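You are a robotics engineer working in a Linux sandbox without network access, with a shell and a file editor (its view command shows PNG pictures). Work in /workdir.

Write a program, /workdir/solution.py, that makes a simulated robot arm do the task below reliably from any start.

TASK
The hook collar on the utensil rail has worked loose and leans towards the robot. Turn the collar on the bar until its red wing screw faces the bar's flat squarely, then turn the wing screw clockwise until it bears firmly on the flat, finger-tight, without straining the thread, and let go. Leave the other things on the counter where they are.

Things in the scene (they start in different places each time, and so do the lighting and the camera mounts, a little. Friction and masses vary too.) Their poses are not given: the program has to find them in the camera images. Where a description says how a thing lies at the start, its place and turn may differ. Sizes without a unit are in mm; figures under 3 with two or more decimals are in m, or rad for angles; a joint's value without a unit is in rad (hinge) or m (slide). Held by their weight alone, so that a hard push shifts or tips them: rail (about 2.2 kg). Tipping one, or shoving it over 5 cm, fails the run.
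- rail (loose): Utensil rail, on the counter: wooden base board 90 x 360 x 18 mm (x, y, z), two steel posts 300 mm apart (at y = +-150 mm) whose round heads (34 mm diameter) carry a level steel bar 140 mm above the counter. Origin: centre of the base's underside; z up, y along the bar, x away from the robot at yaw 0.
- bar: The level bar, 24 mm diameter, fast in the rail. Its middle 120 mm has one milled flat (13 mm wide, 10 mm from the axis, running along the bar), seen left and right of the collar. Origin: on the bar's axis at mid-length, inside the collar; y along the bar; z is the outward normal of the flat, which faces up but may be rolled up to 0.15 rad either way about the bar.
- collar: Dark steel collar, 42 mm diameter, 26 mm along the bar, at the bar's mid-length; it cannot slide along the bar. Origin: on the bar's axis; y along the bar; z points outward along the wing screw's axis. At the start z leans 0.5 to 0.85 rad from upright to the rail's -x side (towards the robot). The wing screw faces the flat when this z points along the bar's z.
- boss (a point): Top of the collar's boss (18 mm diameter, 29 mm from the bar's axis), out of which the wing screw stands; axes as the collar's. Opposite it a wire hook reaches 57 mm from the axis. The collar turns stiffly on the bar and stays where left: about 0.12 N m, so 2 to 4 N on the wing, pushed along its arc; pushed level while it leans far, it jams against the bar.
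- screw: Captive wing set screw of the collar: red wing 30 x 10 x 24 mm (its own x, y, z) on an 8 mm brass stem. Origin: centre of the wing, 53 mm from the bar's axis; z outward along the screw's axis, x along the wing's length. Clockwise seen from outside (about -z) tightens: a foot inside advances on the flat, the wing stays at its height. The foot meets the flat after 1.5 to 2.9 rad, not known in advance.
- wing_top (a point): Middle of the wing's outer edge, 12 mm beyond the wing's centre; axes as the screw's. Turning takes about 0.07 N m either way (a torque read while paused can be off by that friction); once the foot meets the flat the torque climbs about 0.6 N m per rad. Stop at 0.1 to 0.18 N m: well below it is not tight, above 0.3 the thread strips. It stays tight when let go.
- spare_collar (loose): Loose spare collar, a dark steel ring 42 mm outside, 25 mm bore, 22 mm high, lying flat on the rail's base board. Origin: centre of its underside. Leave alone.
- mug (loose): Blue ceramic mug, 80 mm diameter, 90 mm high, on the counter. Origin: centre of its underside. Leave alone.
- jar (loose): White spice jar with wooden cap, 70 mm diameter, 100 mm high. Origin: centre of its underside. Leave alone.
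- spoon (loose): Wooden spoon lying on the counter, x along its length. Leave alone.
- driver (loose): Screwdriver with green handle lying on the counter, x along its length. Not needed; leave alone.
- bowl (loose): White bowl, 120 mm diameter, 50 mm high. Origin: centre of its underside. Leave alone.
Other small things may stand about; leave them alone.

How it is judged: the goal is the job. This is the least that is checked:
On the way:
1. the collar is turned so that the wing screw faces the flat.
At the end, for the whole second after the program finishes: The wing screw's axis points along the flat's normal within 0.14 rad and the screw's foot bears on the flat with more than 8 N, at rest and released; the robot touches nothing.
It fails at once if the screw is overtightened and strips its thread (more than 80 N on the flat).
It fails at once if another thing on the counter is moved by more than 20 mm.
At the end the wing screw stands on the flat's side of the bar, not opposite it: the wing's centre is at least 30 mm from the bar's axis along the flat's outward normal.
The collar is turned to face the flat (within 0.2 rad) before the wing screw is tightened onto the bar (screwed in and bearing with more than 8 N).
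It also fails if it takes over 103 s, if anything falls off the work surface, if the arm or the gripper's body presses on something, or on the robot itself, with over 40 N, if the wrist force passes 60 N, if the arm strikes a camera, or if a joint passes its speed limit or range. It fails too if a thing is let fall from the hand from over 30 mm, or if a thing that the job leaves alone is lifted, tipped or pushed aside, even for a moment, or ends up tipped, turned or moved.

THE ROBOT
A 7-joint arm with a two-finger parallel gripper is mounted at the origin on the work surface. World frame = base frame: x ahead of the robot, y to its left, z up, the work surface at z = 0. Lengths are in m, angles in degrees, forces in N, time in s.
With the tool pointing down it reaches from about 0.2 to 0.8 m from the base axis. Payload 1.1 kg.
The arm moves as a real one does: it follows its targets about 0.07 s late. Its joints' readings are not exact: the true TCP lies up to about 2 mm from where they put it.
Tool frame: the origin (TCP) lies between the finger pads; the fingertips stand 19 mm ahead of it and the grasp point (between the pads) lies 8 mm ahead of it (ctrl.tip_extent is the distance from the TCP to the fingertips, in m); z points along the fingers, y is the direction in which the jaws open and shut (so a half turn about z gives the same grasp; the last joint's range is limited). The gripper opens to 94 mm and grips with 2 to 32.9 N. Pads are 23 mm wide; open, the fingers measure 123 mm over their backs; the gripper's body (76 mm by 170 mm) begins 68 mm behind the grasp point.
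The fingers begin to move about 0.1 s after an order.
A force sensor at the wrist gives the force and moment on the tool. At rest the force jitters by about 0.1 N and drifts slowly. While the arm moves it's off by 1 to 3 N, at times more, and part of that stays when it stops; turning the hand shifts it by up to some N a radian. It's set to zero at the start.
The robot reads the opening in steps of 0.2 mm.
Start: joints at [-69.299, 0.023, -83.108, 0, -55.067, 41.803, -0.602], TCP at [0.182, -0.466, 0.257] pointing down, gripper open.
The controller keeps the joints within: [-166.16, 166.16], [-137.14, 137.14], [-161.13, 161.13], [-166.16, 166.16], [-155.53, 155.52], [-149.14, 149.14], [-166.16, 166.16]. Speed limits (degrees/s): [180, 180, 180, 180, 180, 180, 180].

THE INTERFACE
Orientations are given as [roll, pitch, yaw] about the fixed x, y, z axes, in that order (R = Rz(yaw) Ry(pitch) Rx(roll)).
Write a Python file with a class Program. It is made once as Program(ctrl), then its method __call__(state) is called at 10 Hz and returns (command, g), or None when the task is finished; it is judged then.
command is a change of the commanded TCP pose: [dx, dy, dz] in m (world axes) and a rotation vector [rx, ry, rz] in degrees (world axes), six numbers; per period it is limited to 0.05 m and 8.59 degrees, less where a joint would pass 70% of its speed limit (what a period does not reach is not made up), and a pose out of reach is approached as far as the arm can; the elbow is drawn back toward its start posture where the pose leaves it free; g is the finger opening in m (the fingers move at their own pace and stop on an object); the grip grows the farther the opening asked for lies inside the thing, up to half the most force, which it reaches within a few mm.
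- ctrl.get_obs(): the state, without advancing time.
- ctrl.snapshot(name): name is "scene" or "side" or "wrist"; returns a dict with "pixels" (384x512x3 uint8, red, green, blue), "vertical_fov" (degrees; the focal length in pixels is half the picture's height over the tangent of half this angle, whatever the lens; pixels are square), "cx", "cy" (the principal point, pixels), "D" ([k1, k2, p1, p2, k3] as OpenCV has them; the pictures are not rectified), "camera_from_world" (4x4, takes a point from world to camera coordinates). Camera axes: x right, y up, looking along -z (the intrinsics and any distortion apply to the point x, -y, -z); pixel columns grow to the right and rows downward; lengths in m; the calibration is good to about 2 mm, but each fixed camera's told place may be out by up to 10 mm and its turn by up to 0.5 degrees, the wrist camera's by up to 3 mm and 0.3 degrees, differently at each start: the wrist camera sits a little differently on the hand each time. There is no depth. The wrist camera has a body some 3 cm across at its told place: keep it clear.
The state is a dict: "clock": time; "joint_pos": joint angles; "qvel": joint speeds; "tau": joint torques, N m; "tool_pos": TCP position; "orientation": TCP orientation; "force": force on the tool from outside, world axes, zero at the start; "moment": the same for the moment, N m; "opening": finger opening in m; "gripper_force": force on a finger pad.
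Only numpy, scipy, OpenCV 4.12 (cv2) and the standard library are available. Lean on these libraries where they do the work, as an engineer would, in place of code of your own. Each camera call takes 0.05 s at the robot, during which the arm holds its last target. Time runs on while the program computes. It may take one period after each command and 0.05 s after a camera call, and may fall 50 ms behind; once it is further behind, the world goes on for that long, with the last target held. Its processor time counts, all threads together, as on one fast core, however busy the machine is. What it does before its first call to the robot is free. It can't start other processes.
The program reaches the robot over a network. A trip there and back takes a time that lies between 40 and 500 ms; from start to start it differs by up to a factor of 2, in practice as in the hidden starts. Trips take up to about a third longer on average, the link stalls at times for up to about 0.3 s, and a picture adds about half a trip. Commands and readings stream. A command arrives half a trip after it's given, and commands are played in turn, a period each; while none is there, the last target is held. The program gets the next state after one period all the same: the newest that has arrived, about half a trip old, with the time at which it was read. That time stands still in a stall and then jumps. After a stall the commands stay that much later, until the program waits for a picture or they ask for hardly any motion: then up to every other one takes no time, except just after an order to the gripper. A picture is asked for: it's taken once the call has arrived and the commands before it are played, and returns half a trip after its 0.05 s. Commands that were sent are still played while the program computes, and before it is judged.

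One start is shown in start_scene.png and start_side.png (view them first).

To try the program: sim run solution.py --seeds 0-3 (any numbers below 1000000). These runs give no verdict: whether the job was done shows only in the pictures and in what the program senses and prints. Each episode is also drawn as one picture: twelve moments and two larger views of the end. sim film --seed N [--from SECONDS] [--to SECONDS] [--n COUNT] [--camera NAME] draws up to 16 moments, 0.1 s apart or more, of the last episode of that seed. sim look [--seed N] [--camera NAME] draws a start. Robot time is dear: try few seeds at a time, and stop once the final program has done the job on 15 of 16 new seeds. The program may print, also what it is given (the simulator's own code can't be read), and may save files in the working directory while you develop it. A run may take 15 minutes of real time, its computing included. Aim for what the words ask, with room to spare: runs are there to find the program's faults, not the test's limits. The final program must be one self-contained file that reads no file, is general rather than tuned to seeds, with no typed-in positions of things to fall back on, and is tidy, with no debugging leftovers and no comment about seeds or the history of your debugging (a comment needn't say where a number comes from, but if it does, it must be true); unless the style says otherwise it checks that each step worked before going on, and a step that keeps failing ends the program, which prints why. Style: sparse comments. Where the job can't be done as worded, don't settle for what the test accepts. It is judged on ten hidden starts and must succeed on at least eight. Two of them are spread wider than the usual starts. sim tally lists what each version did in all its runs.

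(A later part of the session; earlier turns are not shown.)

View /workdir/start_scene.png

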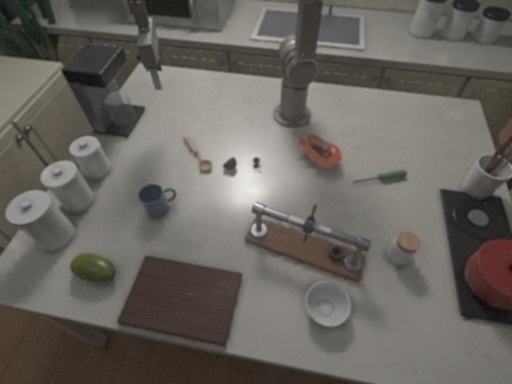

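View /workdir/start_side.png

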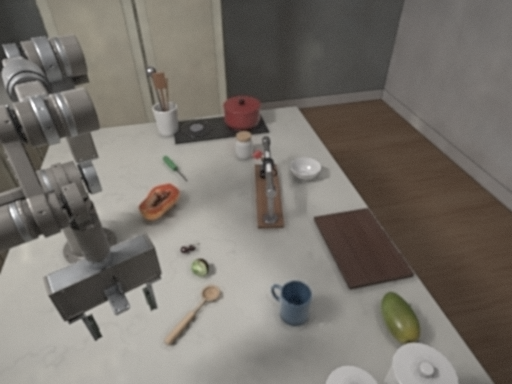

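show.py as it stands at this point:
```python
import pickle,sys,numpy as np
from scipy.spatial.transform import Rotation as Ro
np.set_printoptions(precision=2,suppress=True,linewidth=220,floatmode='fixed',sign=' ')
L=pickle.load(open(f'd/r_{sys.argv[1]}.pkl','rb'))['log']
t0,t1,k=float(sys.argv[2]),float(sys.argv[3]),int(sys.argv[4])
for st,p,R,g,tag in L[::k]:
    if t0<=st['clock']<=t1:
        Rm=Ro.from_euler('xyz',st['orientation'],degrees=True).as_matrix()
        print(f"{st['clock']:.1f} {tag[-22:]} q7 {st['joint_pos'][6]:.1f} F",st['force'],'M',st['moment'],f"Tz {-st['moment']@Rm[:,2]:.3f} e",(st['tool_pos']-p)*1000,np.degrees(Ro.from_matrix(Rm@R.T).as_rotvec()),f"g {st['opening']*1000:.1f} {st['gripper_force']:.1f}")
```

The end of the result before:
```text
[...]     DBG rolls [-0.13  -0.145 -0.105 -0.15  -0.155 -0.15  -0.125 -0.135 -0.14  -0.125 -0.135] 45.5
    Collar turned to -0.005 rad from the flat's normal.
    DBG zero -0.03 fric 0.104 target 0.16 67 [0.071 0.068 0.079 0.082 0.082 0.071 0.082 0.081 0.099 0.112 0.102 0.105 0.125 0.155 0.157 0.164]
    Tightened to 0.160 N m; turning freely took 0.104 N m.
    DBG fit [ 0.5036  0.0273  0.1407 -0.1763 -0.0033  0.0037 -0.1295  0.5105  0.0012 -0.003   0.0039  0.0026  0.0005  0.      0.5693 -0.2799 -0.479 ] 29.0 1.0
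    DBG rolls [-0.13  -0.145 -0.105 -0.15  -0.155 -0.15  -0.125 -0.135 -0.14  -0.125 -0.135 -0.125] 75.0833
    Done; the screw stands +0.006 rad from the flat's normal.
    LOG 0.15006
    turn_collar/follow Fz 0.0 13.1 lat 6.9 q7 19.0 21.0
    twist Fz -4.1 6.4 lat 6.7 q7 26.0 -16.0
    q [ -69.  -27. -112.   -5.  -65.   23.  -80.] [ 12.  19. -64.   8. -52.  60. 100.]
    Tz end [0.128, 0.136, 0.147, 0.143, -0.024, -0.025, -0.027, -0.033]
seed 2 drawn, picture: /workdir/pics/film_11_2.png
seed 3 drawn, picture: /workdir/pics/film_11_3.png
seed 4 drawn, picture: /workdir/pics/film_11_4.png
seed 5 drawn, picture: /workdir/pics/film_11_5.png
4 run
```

```bash
cd /workdir; python3 show.py 0.14342 36 55 2 | cut -c1-170; echo; python3 show.py 0.15006 49.5 72 4| cut -c1-170
```

View /workdir/pics/film_11_5.png

```text
36.1 reach_wing/move/follow q7 11.1 F [-0.37  0.48 -0.07] M [-0.02  0.08 -0.00] Tz 0.001 e [-2.17 -0.07 22.24] [-0.01 -0.36  0.00] g 45.9 0.0
36.3 reach_wing/move/follow q7 11.1 F [-0.06  0.47 -0.08] M [-0.01  0.09 -0.00] Tz -0.000 e [-2.12 -0.04 17.32] [-0.00 -0.08  0.00] g 45.9 0.0
36.5 reach_wing/move/follow q7 11.1 F [-0.26 -0.58  0.01] M [-0.01  0.08  0.00] Tz 0.002 e [-1.53 -0.04 11.76] [-0.00 -0.01 -0.00] g 45.9 0.0
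36.7 reach_wing/settle/hold q7 11.1 F [-0.70  0.51 -0.05] M [-0.01  0.07  0.00] Tz 0.006 e [-0.55  0.01  3.38] [-0.00  0.01  0.00] g 45.9 0.0
36.9 reach_wing/settle/hold q7 11.1 F [-0.36 -0.35 -0.38] M [-0.01  0.07  0.00] Tz 0.003 e [-0.12  0.03  0.02] [-0.00  0.01  0.00] g 45.9 0.0
37.1 work/tighten/hold q7 11.1 F [-0.37 -0.15 -0.25] M [-0.01  0.08  0.01] Tz 0.006 e [-0.06  0.03  0.03] [-0.00  0.00  0.00] g 45.9 0.0
37.3 work/tighten/hold q7 11.1 F [-0.28 -0.20 -0.43] M [-0.01  0.08  0.00] Tz 0.006 e [-0.06  0.03  0.03] [-0.00  0.00  0.00] g 45.9 0.0
37.5 work/tighten/hold q7 11.1 F [-0.23 -0.17 -0.30] M [-0.00  0.07  0.01] Tz 0.006 e [-0.05  0.02  0.04] [-0.00 -0.00  0.00] g 45.9 0.0
37.7 work/tighten/hold q7 11.1 F [-0.18 -0.20 -0.30] M [-0.01  0.07  0.01] Tz 0.011 e [-0.04  0.02  0.04] [-0.00 -0.00  0.00] g 45.9 0.0
37.9 work/tighten/grip/hold q7 11.1 F [-0.19 -0.20 -0.35] M [-0.01  0.07  0.00] Tz 0.004 e [-0.05  0.04  0.04] [-0.00 -0.00  0.00] g 45.9 0.0
38.1 work/tighten/grip/hold q7 11.1 F [-0.27 -0.28 -0.34] M [-0.01  0.07  0.00] Tz 0.003 e [-0.05  0.02  0.02] [-0.00  0.00  0.00] g 39.0 0.0
38.3 work/tighten/grip/hold q7 11.1 F [-0.25 -0.20 -0.40] M [-0.02  0.08  0.00] Tz 0.005 e [-0.06  0.01  0.03] [-0.00  0.00  0.00] g 15.0 0.0
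38.5 work/tighten/grip/hold q7 11.1 F [-0.18  1.03  0.14] M [ 0.25  0.06 -0.04] Tz -0.067 e [ 0.01  0.31  0.06] [ 0.01 -0.01 -0.00] g 9.9 16.4
38.7 work/tighten/twist q7 11.1 F [-0.16  0.87  0.09] M [ 0.25  0.07 -0.03] Tz -0.064 e [-0.00  0.30  0.20] [-0.48 -0.03  3.98] g 9.9 16.4
38.9 work/tighten/twist q7 13.2 F [-1.03  0.68  0.21] M [ 0.24  0.08  0.11] Tz 0.082 e [-0.01  0.29  0.27] [-0.69 -0.04  5.63] g 9.9 16.4
39.1 work/tighten/twist q7 16.9 F [-0.25  0.81  0.73] M [ 0.23  0.08  0.11] Tz 0.076 e [-0.02  0.30  0.28] [-0.63 -0.03  5.15] g 9.9 16.4
39.3 work/tighten/twist q7 20.6 F [ 0.03  1.20 -0.01] M [ 0.20  0.10  0.09] Tz 0.068 e [-0.02  0.30  0.34] [-0.66 -0.03  5.43] g 9.9 16.4
39.5 work/tighten/twist q7 24.0 F [-0.45  1.16 -0.27] M [ 0.18  0.10  0.11] Tz 0.089 e [-0.06  0.29  0.39] [-0.67 -0.03  5.49] g 9.9 16.4
39.7 work/tighten/twist q7 27.9 F [-0.70  0.71  0.56] M [ 0.17  0.12  0.10] Tz 0.082 e [-0.06  0.28  0.44] [-0.54 -0.03  4.45] g 9.9 16.4
39.9 work/tighten/twist q7 30.9 F [-1.34  0.53  0.05] M [ 0.16  0.13  0.11] Tz 0.085 e [-0.07  0.27  0.49] [-0.65 -0.03  5.30] g 9.9 16.4
40.1 work/tighten/twist q7 34.4 F [-0.42  0.41 -0.35] M [ 0.14  0.15  0.10] Tz 0.077 e [-0.09  0.28  0.54] [-0.59 -0.03  4.84] g 9.9 16.4
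40.3 work/tighten/twist q7 37.8 F [-1.71  0.54  0.75] M [ 0.13  0.29  0.10] Tz 0.080 e [-0.08  0.28  0.57] [-0.64 -0.03  5.22] g 9.9 16.4
40.5 work/tighten/twist q7 41.3 F [-1.38 -0.04  0.23] M [ 0.11  0.30  0.09] Tz 0.079 e [-0.09  0.27  0.63] [-0.63 -0.03  5.17] g 9.9 16.4
40.7 work/tighten/twist q7 44.8 F [-2.37 -0.20  0.93] M [ 0.10  0.32  0.09] Tz 0.078 e [-0.10  0.26  0.63] [-0.63 -0.03  5.12] g 9.9 16.4
40.9 work/tighten/twist q7 48.3 F [-2.50  0.18  1.35] M [ 0.11  0.34  0.10] Tz 0.080 e [-0.11  0.25  0.63] [-0.64 -0.03  5.25] g 9.9 16.4
41.1 work/tighten/twist q7 51.8 F [-2.55  0.19  0.86] M [ 0.09  0.34  0.10] Tz 0.084 e [-0.11  0.25  0.66] [-0.59 -0.03  4.78] g 9.9 16.4
41.3 work/tighten/twist q7 55.0 F [-1.54 -0.54  0.97] M [ 0.08  0.33  0.08] Tz 0.071 e [-0.12  0.26  0.71] [-0.63 -0.03  5.10] g 9.9 16.4
41.5 work/tighten/twist q7 58.1 F [-2.75 -0.67  4.13] M [ 0.08  0.46  0.09] Tz 0.083 e [-0.06  0.27  0.66] [-0.66 -0.05  5.36] g 9.9 16.4
41.7 work/tighten/twist q7 61.6 F [-3.56 -0.45  3.61] M [ 0.09  0.47  0.10] Tz 0.086 e [-0.06  0.24  0.62] [-0.60 -0.04  4.87] g 9.9 16.4
41.9 work/tighten/twist q7 64.9 F [-3.02 -1.13  4.55] M [ 0.07  0.46  0.10] Tz 0.085 e [-0.06  0.26  0.61] [-0.63 -0.05  5.17] g 9.9 16.4
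42.1 work/tighten/twist q7 68.3 F [-2.67 -0.75  4.28] M [ 0.06  0.46  0.09] Tz 0.085 e [-0.06  0.24  0.62] [-0.60 -0.05  4.89] g 9.9 16.4
42.3 work/tighten/twist q7 71.8 F [-3.40 -0.34  3.94] M [ 0.07  0.46  0.09] Tz 0.078 e [-0.06  0.24  0.62] [-0.64 -0.05  5.17] g 9.9 16.4
42.5 work/tighten/twist q7 74.9 F [-3.88  0.46  8.68] M [ 0.29  0.52  0.12] Tz 0.079 e [ 0.02  0.20  0.40] [-0.66 -0.04  5.29] g 9.9 16.4
42.7 work/tighten/twist q7 78.6 F [-4.06  0.90  9.24] M [ 0.32  0.52  0.12] Tz 0.079 e [ 0.03  0.20  0.28] [-0.64 -0.04  5.10] g 9.9 16.4
42.9 work/tighten/twist q7 81.9 F [-3.43  0.68  8.59] M [ 0.29  0.52  0.11] Tz 0.073 e [ 0.03  0.19  0.23] [-0.46 -0.03  3.70] g 9.9 16.4
43.1 k/tighten/release/hold q7 85.2 F [-3.97  0.87  8.49] M [ 0.30  0.50  0.10] Tz 0.061 e [ 0.04  0.20  0.19] [-0.06 -0.02  0.38] g 9.9 16.4
43.3 k/tighten/release/hold q7 85.6 F [-3.40  0.64  9.09] M [ 0.30  0.51  0.12] Tz 0.076 e [ 0.04  0.20  0.18] [-0.01 -0.02 -0.01] g 9.9 16.4
43.5 k/tighten/release/hold q7 85.7 F [ 0.14 -0.26 -0.32] M [-0.01  0.06 -0.00] Tz -0.001 e [ 0.28 -0.08 -1.18] [-0.04 -0.00 -0.05] g 32.1 0.0
43.7 rk/tighten/move/follow q7 85.7 F [ 0.13 -0.26 -0.49] M [-0.01  0.08 -0.00] Tz -0.002 e [ 0.27 -0.11 -1.18] [ 0.21  0.01 -2.14] g 45.7 0.0
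43.9 rk/tighten/move/follow q7 85.0 F [-0.09  0.08 -0.80] M [-0.01  0.06 -0.02] Tz -0.014 e [ 0.28 -0.08 -1.19] [ 0.83  0.02 -7.17] g 45.9 0.0
44.1 rk/tighten/move/follow q7 81.1 F [-0.21 -0.23 -0.38] M [-0.00  0.06 -0.00] Tz -0.002 e [ 0.04 -0.07 -1.22] [  1.39   0.09 -11.77] g 45.9 0.0
44.3 rk/tighten/move/follow q7 73.9 F [ 0.09 -0.38 -0.56] M [ 0.00  0.07 -0.01] Tz -0.009 e [ 0.03 -0.07 -1.28] [  1.81   0.11 -15.19] g 45.9 0.0
44.5 rk/tighten/move/follow q7 64.7 F [ 0.49  0.43 -0.17] M [-0.01  0.07 -0.00] Tz -0.001 e [ 0.03 -0.07 -1.30] [  2.13   0.11 -17.82] g 45.9 0.0
44.7 rk/tighten/move/follow q7 53.0 F [ 0.06 -0.85 -0.80] M [-0.01  0.08 -0.00] Tz -0.002 e [ 0.03 -0.06 -1.34] [  2.20   0.12 -18.35] g 45.9 0.0
44.9 rk/tighten/move/follow q7 41.4 F [ 0.08 -0.73 -0.30] M [-0.01  0.08 -0.00] Tz 0.001 e [ 0.03 -0.08 -1.37] [  2.23   0.12 -18.60] g 45.9 0.0
45.1 rk/tighten/move/follow q7 28.8 F [ 0.01 -0.02  0.16] M [-0.01  0.07 -0.00] Tz -0.000 e [ 0.04 -0.07 -1.39] [  1.98   0.11 -16.61] g 45.9 0.0
45.3 rk/tighten/move/follow q7 17.5 F [-0.31 -0.09 -0.57] M [ 0.00  0.06  0.00] Tz 0.003 e [ 0.03 -0.08 -1.44] [  1.65   0.10 -13.90] g 45.9 0.0
45.5 rk/tighten/move/follow q7 7.8 F [-0.58 -0.27  0.50] M [-0.02  0.08  0.01] Tz 0.008 e [ 0.05 -0.08 -1.45] [ 1.17  0.09 -9.96] g 45.9 0.0
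45.7 rk/tighten/move/follow q7 0.7 F [-0.53 -0.61  0.52] M [-0.01  0.07 -0.01] Tz -0.004 e [ 0.06 -0.08 -1.44] [ 0.57  0.07 -5.04] g 45.9 0.0
45.9 rk/tighten/move/follow q7 -3.5 F [-0.22 -0.27  0.11] M [-0.01  0.07  0.00] Tz 0.003 e [ 0.05 -0.08 -1.45] [ 0.31  0.06 -2.92] g 45.9 0.0
46.1 rk/tighten/move/follow q7 -5.1 F [-0.77  0.18 -0.65] M [-0.01  0.07  0.00] Tz 0.002 e [-0.18 -0.07 -1.48] [ 0.82  0.12 -7.11] g 45.9 0.0
46.3 rk/tighten/move/follow q7 -8.8 F [-0.82 -0.18 -0.29] M [-0.01  0.08 -0.00] Tz -0.001 e [-0.18 -0.07 -1.47] [  1.41   0.14 -11.96] g 45.9 0.0
46.5 rk/tighten/move/follow q7 -15.8 F [ 0.14 -0.42 -0.18] M [-0.02  0.06 -0.01] Tz -0.009 e [-0.18 -0.08 -1.50] [  1.84   0.15 -15.50] g 45.9 0.0
46.7 rk/tighten/move/follow q7 -25.4 F [-0.12 -0.16 -1.15] M [-0.02  0.08 -0.00] Tz -0.001 e [-0.18 -0.08 -1.48] [  2.12   0.16 -17.77] g 45.9 0.0
46.9 rk/tighten/move/follow q7 -37.1 F [-0.31 -0.28  0.46] M [-0.03  0.08 -0.01] Tz -0.006 e [-0.17 -0.06 -1.46] [  2.18   0.16 -18.30] g 45.9 0.0
47.1 rk/tighten/move/follow q7 -48.6 F [-0.28 -0.89 -0.19] M [-0.03  0.07 -0.01] Tz -0.003 e [-0.17 -0.08 -1.47] [  2.21   0.16 -18.55] g 45.9 0.0
47.3 rk/tighten/move/follow q7 -61.3 F [-0.49 -0.33 -0.63] M [-0.03  0.07 -0.01] Tz -0.006 e [-0.18 -0.08 -1.49] [  1.97   0.16 -16.55] g 45.9 0.0
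47.5 rk/tighten/move/follow q7 -72.1 F [-0.55 -0.35 -0.30] M [-0.02  0.07 -0.01] Tz -0.006 e [-0.16 -0.08 -1.47] [  1.69   0.14 -14.28] g 45.9 0.0
47.7 rk/tighten/move/follow q7 -82.3 F [-0.30 -0.48 -0.39] M [-0.03  0.07  0.00] Tz 0.005 e [-0.16 -0.07 -1.47] [ 1.16  0.13 -9.91] g 45.9 0.0
47.9 rk/tighten/move/follow q7 -89.6 F [-0.04 -0.57 -0.74] M [-0.02  0.06 -0.01] Tz -0.007 e [-0.17 -0.06 -1.48] [ 0.53  0.11 -4.74] g 45.9 0.0
48.1 rk/tighten/settle/hold q7 -93.6 F [-0.85 -0.68 -0.56] M [-0.03  0.06 -0.00] Tz 0.001 e [-0.17 -0.08 -1.48] [ 0.05  0.10 -0.79] g 45.9 0.0
48.3 work/tighten/grip/hold q7 -94.4 F [-0.36 -0.57 -0.54] M [-0.03  0.06 -0.00] Tz 0.001 e [-0.34 -0.06 -1.49] [-0.05  0.13  0.03] g 45.9 0.0
48.5 work/tighten/grip/hold q7 -94.4 F [-0.37 -0.45 -0.55] M [-0.02  0.06 -0.01] Tz -0.003 e [-0.34 -0.07 -1.48] [-0.05  0.13  0.04] g 45.9 0.0
48.7 work/tighten/grip/hold q7 -94.4 F [-0.34 -0.42 -0.54] M [-0.02  0.06 -0.02] Tz -0.015 e [-0.35 -0.07 -1.51] [-0.05  0.13  0.04] g 22.4 0.0
48.9 work/tighten/grip/hold q7 -94.4 F [ 3.26 -0.13 -2.62] M [ 0.02 -0.48 -0.01] Tz -0.010 e [-0.10 -0.06 -1.16] [-0.05  0.06  0.04] g 10.1 1.3
49.1 work/tighten/grip/hold q7 -94.4 F [ 1.91 -0.21 -5.06] M [ 0.00 -0.38 -0.04] Tz -0.037 e [-0.24 -0.06 -1.15] [-0.05  0.08  0.04] g 9.9 16.4
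49.3 work/tighten/twist q7 -94.4 F [ 3.38 -0.21 -6.87] M [-0.01 -0.58 -0.03] Tz -0.032 e [-0.31 -0.05 -0.60] [-0.29  0.06  1.97] g 9.9 16.4
49.5 work/tighten/twist q7 -93.6 F [ 1.71 -1.23 -7.55] M [-0.25 -0.28  0.05] Tz 0.082 e [-1.05  0.07 -0.30] [-0.40  0.15  3.09] g 9.9 16.4
49.7 work/tighten/twist q7 -91.6 F [ 1.14 -2.04 -7.80] M [-0.33 -0.24  0.03] Tz 0.071 e [-1.11  0.09 -0.07] [-0.39  0.15  3.02] g 9.9 16.4
49.9 work/tighten/twist q7 -89.7 F [ 0.95 -2.86 -7.78] M [-0.40 -0.21  0.03] Tz 0.082 e [-1.14  0.11  0.14] [-0.39  0.15  3.06] g 9.9 16.4
50.1 work/tighten/twist q7 -87.6 F [ 0.27 -2.93 -7.37] M [-0.46 -0.07  0.02] Tz 0.074 e [-1.08  0.12  0.34] [-0.38  0.14  2.96] g 9.9 16.4
50.3 work/tighten/twist q7 -85.7 F [-0.56 -3.09 -7.20] M [-0.51  0.07  0.01] Tz 0.071 e [-1.06  0.14  0.51] [-0.37  0.13  2.96] g 9.9 16.4
50.5 work/tighten/twist q7 -83.7 F [-1.26 -3.39 -6.38] M [-0.55  0.24  0.01] Tz 0.077 e [-1.02  0.15  0.65] [-0.37  0.11  2.95] g 9.9 16.4
50.7 work/tighten/twist q7 -81.9 F [-1.49 -3.21 -6.46] M [-0.60  0.47  0.00] Tz 0.073 e [-0.96  0.15  0.83] [-0.38  0.09  3.03] g 9.9 16.4
50.9 work/tighten/twist q7 -79.8 F [-2.65 -2.01 -8.42] M [-0.39  0.59  0.03] Tz 0.077 e [-0.66  0.57  1.10] [-0.31  0.04  2.95] g 9.9 16.4
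51.1 work/tighten/twist q7 -77.9 F [-2.87 -1.37 -8.06] M [-0.26  0.74  0.05] Tz 0.077 e [-0.50  0.61  1.32] [-0.30  0.01  2.95] g 9.9 16.4
51.3 work/tighten/twist q7 -76.0 F [ -2.51  -0.43 -10.95] M [-0.07  0.75  0.06] Tz 0.062 e [-0.16  0.65  1.68] [-0.31 -0.06  3.03] g 9.9 16.5
51.5 work/tighten/twist q7 -74.1 F [ -2.22   0.17 -12.88] M [-0.06  0.77  0.07] Tz 0.075 e [ 0.16  0.65  2.10] [-0.31 -0.12  3.03] g 9.9 16.5
51.7 work/tighten/twist q7 -72.1 F [ -1.99  -0.51 -14.30] M [-0.07  0.77  0.07] Tz 0.078 e [ 0.42  0.64  2.51] [-0.31 -0.18  3.03] g 9.9 16.5
51.9 work/tighten/twist q7 -70.1 F [-2.67 -0.61 -8.99] M [-0.06  0.85  0.08] Tz 0.078 e [ 0.89  0.63  2.62] [-0.31 -0.24  2.95] g 9.9 16.5
52.1 work/tighten/twist q7 -68.1 F [-3.06  1.22 -5.63] M [ 0.23  0.81  0.11] Tz 0.075 e [ 1.53  0.29  2.34] [-0.30 -0.33  2.91] g 9.9 16.5
52.3 work/tighten/twist q7 -66.2 F [-2.82  1.93  0.12] M [ 0.31  0.75  0.12] Tz 0.081 e [ 1.69  0.18  2.05] [-0.31 -0.35  2.90] g 9.9 16.5
52.5 work/tighten/twist q7 -64.3 F [-3.49  1.85  3.59] M [ 0.33  0.66  0.13] Tz 0.085 e [ 1.68  0.20  1.85] [-0.31 -0.35  2.98] g 9.9 16.5
52.7 work/tighten/twist q7 -62.3 F [-3.40  1.85  3.76] M [ 0.34  0.69  0.12] Tz 0.076 e [ 1.69  0.20  1.80] [-0.30 -0.35  2.90] g 9.9 16.5
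52.9 work/tighten/twist q7 -60.3 F [-3.51  1.78  7.11] M [ 0.36  0.66  0.13] Tz 0.083 e [ 1.66  0.21  1.65] [-0.30 -0.35  2.90] g 9.9 16.5
53.1 work/tighten/twist q7 -58.4 F [-3.88  2.25  6.88] M [ 0.40  0.68  0.13] Tz 0.077 e [ 1.67  0.21  1.61] [-0.30 -0.35  2.90] g 9.9 16.5
53.3 work/tighten/twist q7 -56.4 F [-3.67  2.47  6.86] M [ 0.41  0.71  0.12] Tz 0.068 e [ 1.65  0.21  1.57] [-0.30 -0.34  2.90] g 9.9 16.5
53.5 work/tighten/twist q7 -54.5 F [-3.88  2.30  6.83] M [ 0.44  0.75  0.15] Tz 0.087 e [ 1.65  0.22  1.50] [-0.30 -0.34  2.90] g 9.9 16.5
53.7 work/tighten/twist q7 -52.5 F [-4.36  2.13  7.03] M [ 0.45  0.78  0.15] Tz 0.084 e [ 1.64  0.22  1.46] [-0.30 -0.34  2.90] g 9.9 16.5
53.9 work/tighten/twist q7 -50.6 F [-4.34  2.14  7.05] M [ 0.50  0.79  0.14] Tz 0.071 e [ 1.65  0.24  1.43] [-0.30 -0.34  2.90] g 9.9 16.5
54.1 work/tighten/twist q7 -48.6 F [-4.50  2.88  7.66] M [ 0.51  0.83  0.15] Tz 0.081 e [ 1.63  0.24  1.35] [-0.30 -0.34  2.90] g 9.9 16.5
54.3 work/tighten/twist q7 -46.8 F [-4.45  2.52  7.71] M [ 0.54  0.86  0.16] Tz 0.085 e [ 1.63  0.27  1.28] [-0.31 -0.34  2.98] g 9.9 16.5
54.5 work/tighten/twist q7 -44.8 F [-4.78  3.12  7.99] M [ 0.57  0.88  0.15] Tz 0.076 e [ 1.64  0.26  1.22] [-0.30 -0.33  2.90] g 9.9 16.5
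54.7 work/tighten/twist q7 -42.8 F [-4.82  3.29  7.60] M [ 0.59  0.90  0.16] Tz 0.076 e [ 1.64  0.26  1.17] [-0.30 -0.33  2.90] g 9.9 16.5
54.9 work/tighten/twist q7 -40.9 F [-5.65  3.50  8.11] M [ 0.61  0.93  0.18] Tz 0.092 e [ 1.64  0.27  1.10] [-0.31 -0.33  2.98] g 9.9 16.5

49.8 work/tighten/hold q7 25.7 F [-0.69 -0.55  0.45] M [-0.04  0.12 -0.04] Tz -0.031 e [-0.02  0.12 -0.12] [-0.01  0.01 -0.00] g 45.9 0.0
50.2 work/tighten/hold q7 25.7 F [-0.78 -0.75  0.35] M [-0.04  0.12 -0.04] Tz -0.031 e [ 0.08 -0.05 -0.08] [-0.01 -0.01 -0.02] g 45.9 0.0
50.6 work/tighten/grip/hold q7 25.7 F [-0.73 -0.68  0.35] M [-0.04  0.12 -0.05] Tz -0.042 e [ 0.15 -0.03 -0.08] [-0.01 -0.02 -0.02] g 45.9 0.0
51.0 work/tighten/grip/hold q7 25.7 F [-0.65 -0.56  0.31] M [-0.04  0.12 -0.04] Tz -0.031 e [ 0.23 -0.03 -0.04] [-0.00 -0.03 -0.02] g 19.8 0.0
51.4 work/tighten/twist q7 25.7 F [-0.96  3.10 -0.25] M [ 0.66  0.18  0.07] Tz -0.014 e [ 0.35  0.14  0.10] [-0.27  0.01  1.99] g 9.9 16.4
51.8 work/tighten/twist q7 29.8 F [-2.09  3.20  2.56] M [ 0.60  0.21  0.14] Tz 0.062 e [ 0.34  0.12  0.10] [-0.48  0.05  3.48] g 9.9 16.4
52.2 work/tighten/twist q7 35.3 F [-0.64  2.49  1.86] M [ 0.50  0.06  0.12] Tz 0.055 e [ 0.30  0.09  0.14] [-0.57  0.08  4.12] g 9.9 16.4
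52.6 work/tighten/twist q7 41.0 F [-1.22  1.82  1.34] M [ 0.45  0.05  0.12] Tz 0.060 e [ 0.27  0.07  0.23] [-0.52  0.07  3.75] g 9.9 16.4
53.0 work/tighten/twist q7 46.6 F [-1.17  1.62  4.30] M [ 0.36  0.00  0.12] Tz 0.069 e [ 0.25  0.05  0.12] [-0.50  0.07  3.55] g 9.9 16.4
53.4 work/tighten/twist q7 51.5 F [-0.44  1.30  5.73] M [ 0.32  0.04  0.13] Tz 0.082 e [ 0.23  0.05  0.11] [-0.41  0.06  2.95] g 9.9 16.4
53.8 work/tighten/twist q7 55.5 F [-0.10  0.85  5.70] M [ 0.24 -0.03  0.10] Tz 0.069 e [ 0.20  0.03  0.12] [-0.51  0.08  3.60] g 9.9 16.4
54.2 work/tighten/twist q7 60.1 F [-0.76  1.48  5.49] M [ 0.23  0.04  0.11] Tz 0.082 e [ 0.17  0.02  0.11] [-0.45  0.08  3.19] g 9.9 16.4
54.6 work/tighten/twist q7 64.9 F [-0.43  0.49  4.76] M [ 0.20 -0.00  0.10] Tz 0.072 e [ 0.13  0.00  0.11] [-0.45  0.08  3.16] g 9.9 16.5
55.0 work/tighten/twist q7 69.2 F [-0.86  0.53  5.66] M [ 0.19  0.07  0.09] Tz 0.062 e [ 0.10  0.00  0.08] [-0.43  0.09  3.04] g 9.9 16.5
55.4 work/tighten/twist q7 72.1 F [-0.68  0.30  4.68] M [ 0.16 -0.04  0.09] Tz 0.067 e [ 0.07 -0.01  0.09] [-0.43  0.09  3.04] g 9.9 16.5
55.8 work/tighten/twist q7 76.2 F [-1.06 -0.07  5.26] M [ 0.14  0.05  0.09] Tz 0.072 e [ 0.04 -0.02  0.08] [-0.50  0.11  3.51] g 9.9 16.5
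56.2 work/tighten/twist q7 80.6 F [-1.11 -0.17  5.33] M [ 0.10 -0.01  0.10] Tz 0.081 e [ 0.02 -0.03  0.08] [-0.40  0.10  2.76] g 9.9 16.5
56.6 work/tighten/twist q7 83.9 F [-1.14  0.44  5.77] M [ 0.08  0.04  0.10] Tz 0.087 e [-0.02 -0.01  0.07] [-0.42  0.11  2.98] g 9.9 16.5
57.0 work/tighten/twist q7 87.3 F [-0.87  0.20  5.83] M [ 0.10  0.04  0.10] Tz 0.090 e [-0.03 -0.04  0.08] [-0.35  0.09  2.41] g 9.9 16.5
57.4 work/tighten/twist q7 90.6 F [-1.39  1.16  5.39] M [ 0.31  0.07  0.13] Tz 0.088 e [-0.02 -0.09  0.09] [-0.37  0.10  2.51] g 9.9 16.5
57.8 work/tighten/twist q7 93.7 F [-1.30  1.30  5.57] M [ 0.31  0.10  0.13] Tz 0.092 e [-0.04 -0.08  0.06] [-0.48  0.12  3.28] g 9.9 16.5
58.2 work/tighten/twist q7 97.3 F [-1.45  1.03  5.30] M [ 0.32  0.10  0.13] Tz 0.085 e [-0.04 -0.07  0.07] [-0.42  0.11  2.84] g 9.9 16.5
58.6 k/tighten/release/hold q7 100.1 F [-1.62  1.20  5.22] M [ 0.32  0.12  0.12] Tz 0.075 e [-0.05 -0.08  0.08] [-0.02  0.03 -0.00] g 9.9 16.4
59.0 rk/tighten/move/follow q7 100.2 F [ 0.08 -0.23  0.14] M [ 0.01  0.07  0.01] Tz 0.012 e [-1.01 -0.55 -1.35] [-0.01  0.17 -0.59] g 43.8 0.0
59.4 rk/tighten/move/follow q7 98.6 F [ 0.11 -0.67 -0.22] M [-0.01  0.06  0.01] Tz 0.011 e [-1.01 -0.55 -1.39] [  1.32  -0.10 -10.21] g 45.9 0.0
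59.8 rk/tighten/move/follow q7 85.5 F [-0.58  0.51  0.83] M [ 0.04  0.08 -0.01] Tz -0.012 e [-1.01 -0.56 -1.44] [  2.39  -0.32 -17.99] g 45.9 0.0
60.2 rk/tighten/move/follow q7 64.1 F [ 0.34  0.06  0.10] M [-0.02  0.07 -0.01] Tz -0.003 e [-0.99 -0.55 -1.47] [  2.79  -0.40 -20.84] g 45.9 0.0
60.6 rk/tighten/move/follow q7 39.4 F [-0.36  0.55  0.50] M [ 0.00  0.11 -0.03] Tz -0.024 e [-0.99 -0.55 -1.52] [  2.30  -0.30 -17.28] g 45.9 0.0
61.0 rk/tighten/move/follow q7 19.6 F [-1.29 -0.79  0.11] M [-0.03  0.11 -0.03] Tz -0.017 e [-0.98 -0.56 -1.55] [ 1.12 -0.06 -8.79] g 45.9 0.0
61.4 rk/tighten/move/follow q7 10.4 F [-0.09 -0.46  0.23] M [-0.03  0.09 -0.03] Tz -0.020 e [-0.98 -0.54 -1.56] [ 0.57  0.05 -4.78] g 45.9 0.0
61.8 rk/tighten/move/follow q7 3.5 F [-0.70 -0.65  0.29] M [-0.03  0.12 -0.06] Tz -0.047 e [-0.99 -0.56 -1.56] [  1.95  -0.23 -14.74] g 45.9 0.0
62.2 rk/tighten/move/follow q7 -14.8 F [-1.25 -0.79 -0.50] M [-0.01  0.11 -0.03] Tz -0.023 e [-0.98 -0.56 -1.55] [  2.65  -0.37 -19.81] g 45.9 0.0
62.6 rk/tighten/move/follow q7 -38.7 F [-0.87 -1.09 -0.17] M [-0.05  0.10 -0.05] Tz -0.039 e [-0.98 -0.57 -1.56] [  2.60  -0.36 -19.45] g 45.9 0.0
63.0 rk/tighten/move/follow q7 -61.5 F [ 0.60 -0.74  0.11] M [-0.08  0.08 -0.06] Tz -0.049 e [-0.98 -0.56 -1.55] [  1.80  -0.20 -13.66] g 45.9 0.0
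63.4 rk/tighten/settle/hold q7 -76.8 F [-0.27 -1.58  0.87] M [-0.06  0.08 -0.04] Tz -0.027 e [-0.98 -0.56 -1.56] [ 0.33  0.10 -3.02] g 45.9 0.0
63.8 work/tighten/grip/hold q7 -79.9 F [ 0.03 -1.20  0.15] M [-0.06  0.08 -0.06] Tz -0.044 e [-0.99 -0.55 -1.57] [-0.09  0.19  0.01] g 45.9 0.0
64.2 work/tighten/grip/hold q7 -79.9 F [-0.39 -1.57  0.06] M [-0.05  0.09 -0.04] Tz -0.029 e [-0.17 -0.49 -0.68] [-0.08  0.05  0.01] g 16.0 0.0
64.6 work/tighten/twist q7 -79.9 F [-0.88 -1.59  0.43] M [-0.15  0.15 -0.01] Tz 0.016 e [ 0.04  0.01 -0.29] [-0.14  0.04  0.98] g 9.9 16.4
65.0 work/tighten/twist q7 -78.3 F [-1.50 -1.24  0.57] M [-0.13  0.18  0.03] Tz 0.052 e [ 0.01  0.02 -0.15] [-0.47  0.10  3.34] g 9.9 16.4
65.4 work/tighten/twist q7 -74.4 F [-0.76 -1.12  0.55] M [-0.14  0.22  0.01] Tz 0.037 e [-0.03  0.01 -0.06] [-0.46  0.11  3.25] g 9.9 16.4
65.8 work/tighten/twist q7 -70.5 F [-1.60 -1.43  1.19] M [-0.10  0.29  0.01] Tz 0.031 e [-0.04  0.03  0.00] [-0.45  0.11  3.24] g 9.9 16.4
66.2 work/tighten/twist q7 -66.6 F [-2.04 -0.96 -1.64] M [-0.09  0.36  0.02] Tz 0.040 e [-0.07  0.02  0.22] [-0.45  0.10  3.23] g 9.9 16.4
66.6 work/tighten/twist q7 -62.7 F [-1.54 -0.12 -3.29] M [ 0.13  0.42  0.06] Tz 0.049 e [-0.13 -0.03  0.59] [-0.40  0.09  3.18] g 9.9 16.4
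67.0 work/tighten/twist q7 -58.8 F [-2.25  0.08 -3.42] M [ 0.15  0.56  0.05] Tz 0.043 e [-0.12  0.00  0.84] [-0.39  0.08  3.19] g 9.9 16.4
67.4 work/tighten/twist q7 -54.9 F [-3.28 -0.27 -2.15] M [ 0.13  0.79  0.04] Tz 0.039 e [-0.07  0.00  1.01] [-0.39  0.07  3.18] g 9.9 16.5
67.8 work/tighten/twist q7 -51.0 F [-4.66  0.46  1.83] M [ 0.16  0.90  0.04] Tz 0.041 e [-0.07  0.01  0.99] [-0.39  0.06  3.18] g 9.9 16.5
68.2 work/tighten/twist q7 -47.1 F [-5.89 -0.27  5.29] M [ 0.13  1.19  0.02] Tz 0.033 e [ 0.03  0.02  0.85] [-0.39  0.04  3.19] g 9.9 16.5
68.6 work/tighten/twist q7 -43.2 F [-7.12  0.53  5.18] M [ 0.18  1.25  0.03] Tz 0.037 e [ 0.06  0.02  0.85] [-0.39  0.04  3.18] g 9.9 16.5
69.0 work/tighten/twist q7 -39.3 F [-6.00  0.49  5.18] M [ 0.24  1.23  0.04] Tz 0.034 e [ 0.05  0.05  0.82] [-0.39  0.04  3.18] g 9.9 16.5
69.4 work/tighten/twist q7 -35.4 F [-6.65  0.75  5.20] M [ 0.28  1.25  0.04] Tz 0.030 e [ 0.04  0.04  0.82] [-0.39  0.04  3.18] g 9.9 16.5
69.8 work/tighten/twist q7 -31.5 F [-5.56  0.77  4.06] M [ 0.22  1.14  0.05] Tz 0.052 e [ 0.15  0.05  0.83] [-0.39  0.03  3.19] g 9.9 16.5
70.2 work/tighten/twist q7 -27.6 F [-5.94  1.36  4.86] M [ 0.30  1.17  0.06] Tz 0.049 e [ 0.13  0.06  0.84] [-0.39  0.03  3.18] g 9.9 16.5
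70.6 work/tighten/twist q7 -23.7 F [-6.15  1.49  4.43] M [ 0.35  1.20  0.07] Tz 0.051 e [ 0.13  0.07  0.83] [-0.39  0.03  3.18] g 9.9 16.5
71.0 work/tighten/twist q7 -19.8 F [-5.56  1.52  4.42] M [ 0.29  1.14  0.08] Tz 0.071 e [ 0.22  0.07  0.86] [-0.39  0.02  3.20] g 9.9 16.5
71.4 work/tighten/twist q7 -16.0 F [-6.25  1.42  5.24] M [ 0.36  1.21  0.15] Tz 0.126 e [ 0.21  0.06  0.88] [-0.07 -0.04  0.92] g 9.9 16.5
71.8 /withdraw/release/hold q7 -15.0 F [-0.11 -1.35  0.10] M [-0.09  0.14 -0.04] Tz -0.024 e [ 0.99 -0.02  0.92] [ 0.07 -0.21 -0.11] g 11.5 0.0
```

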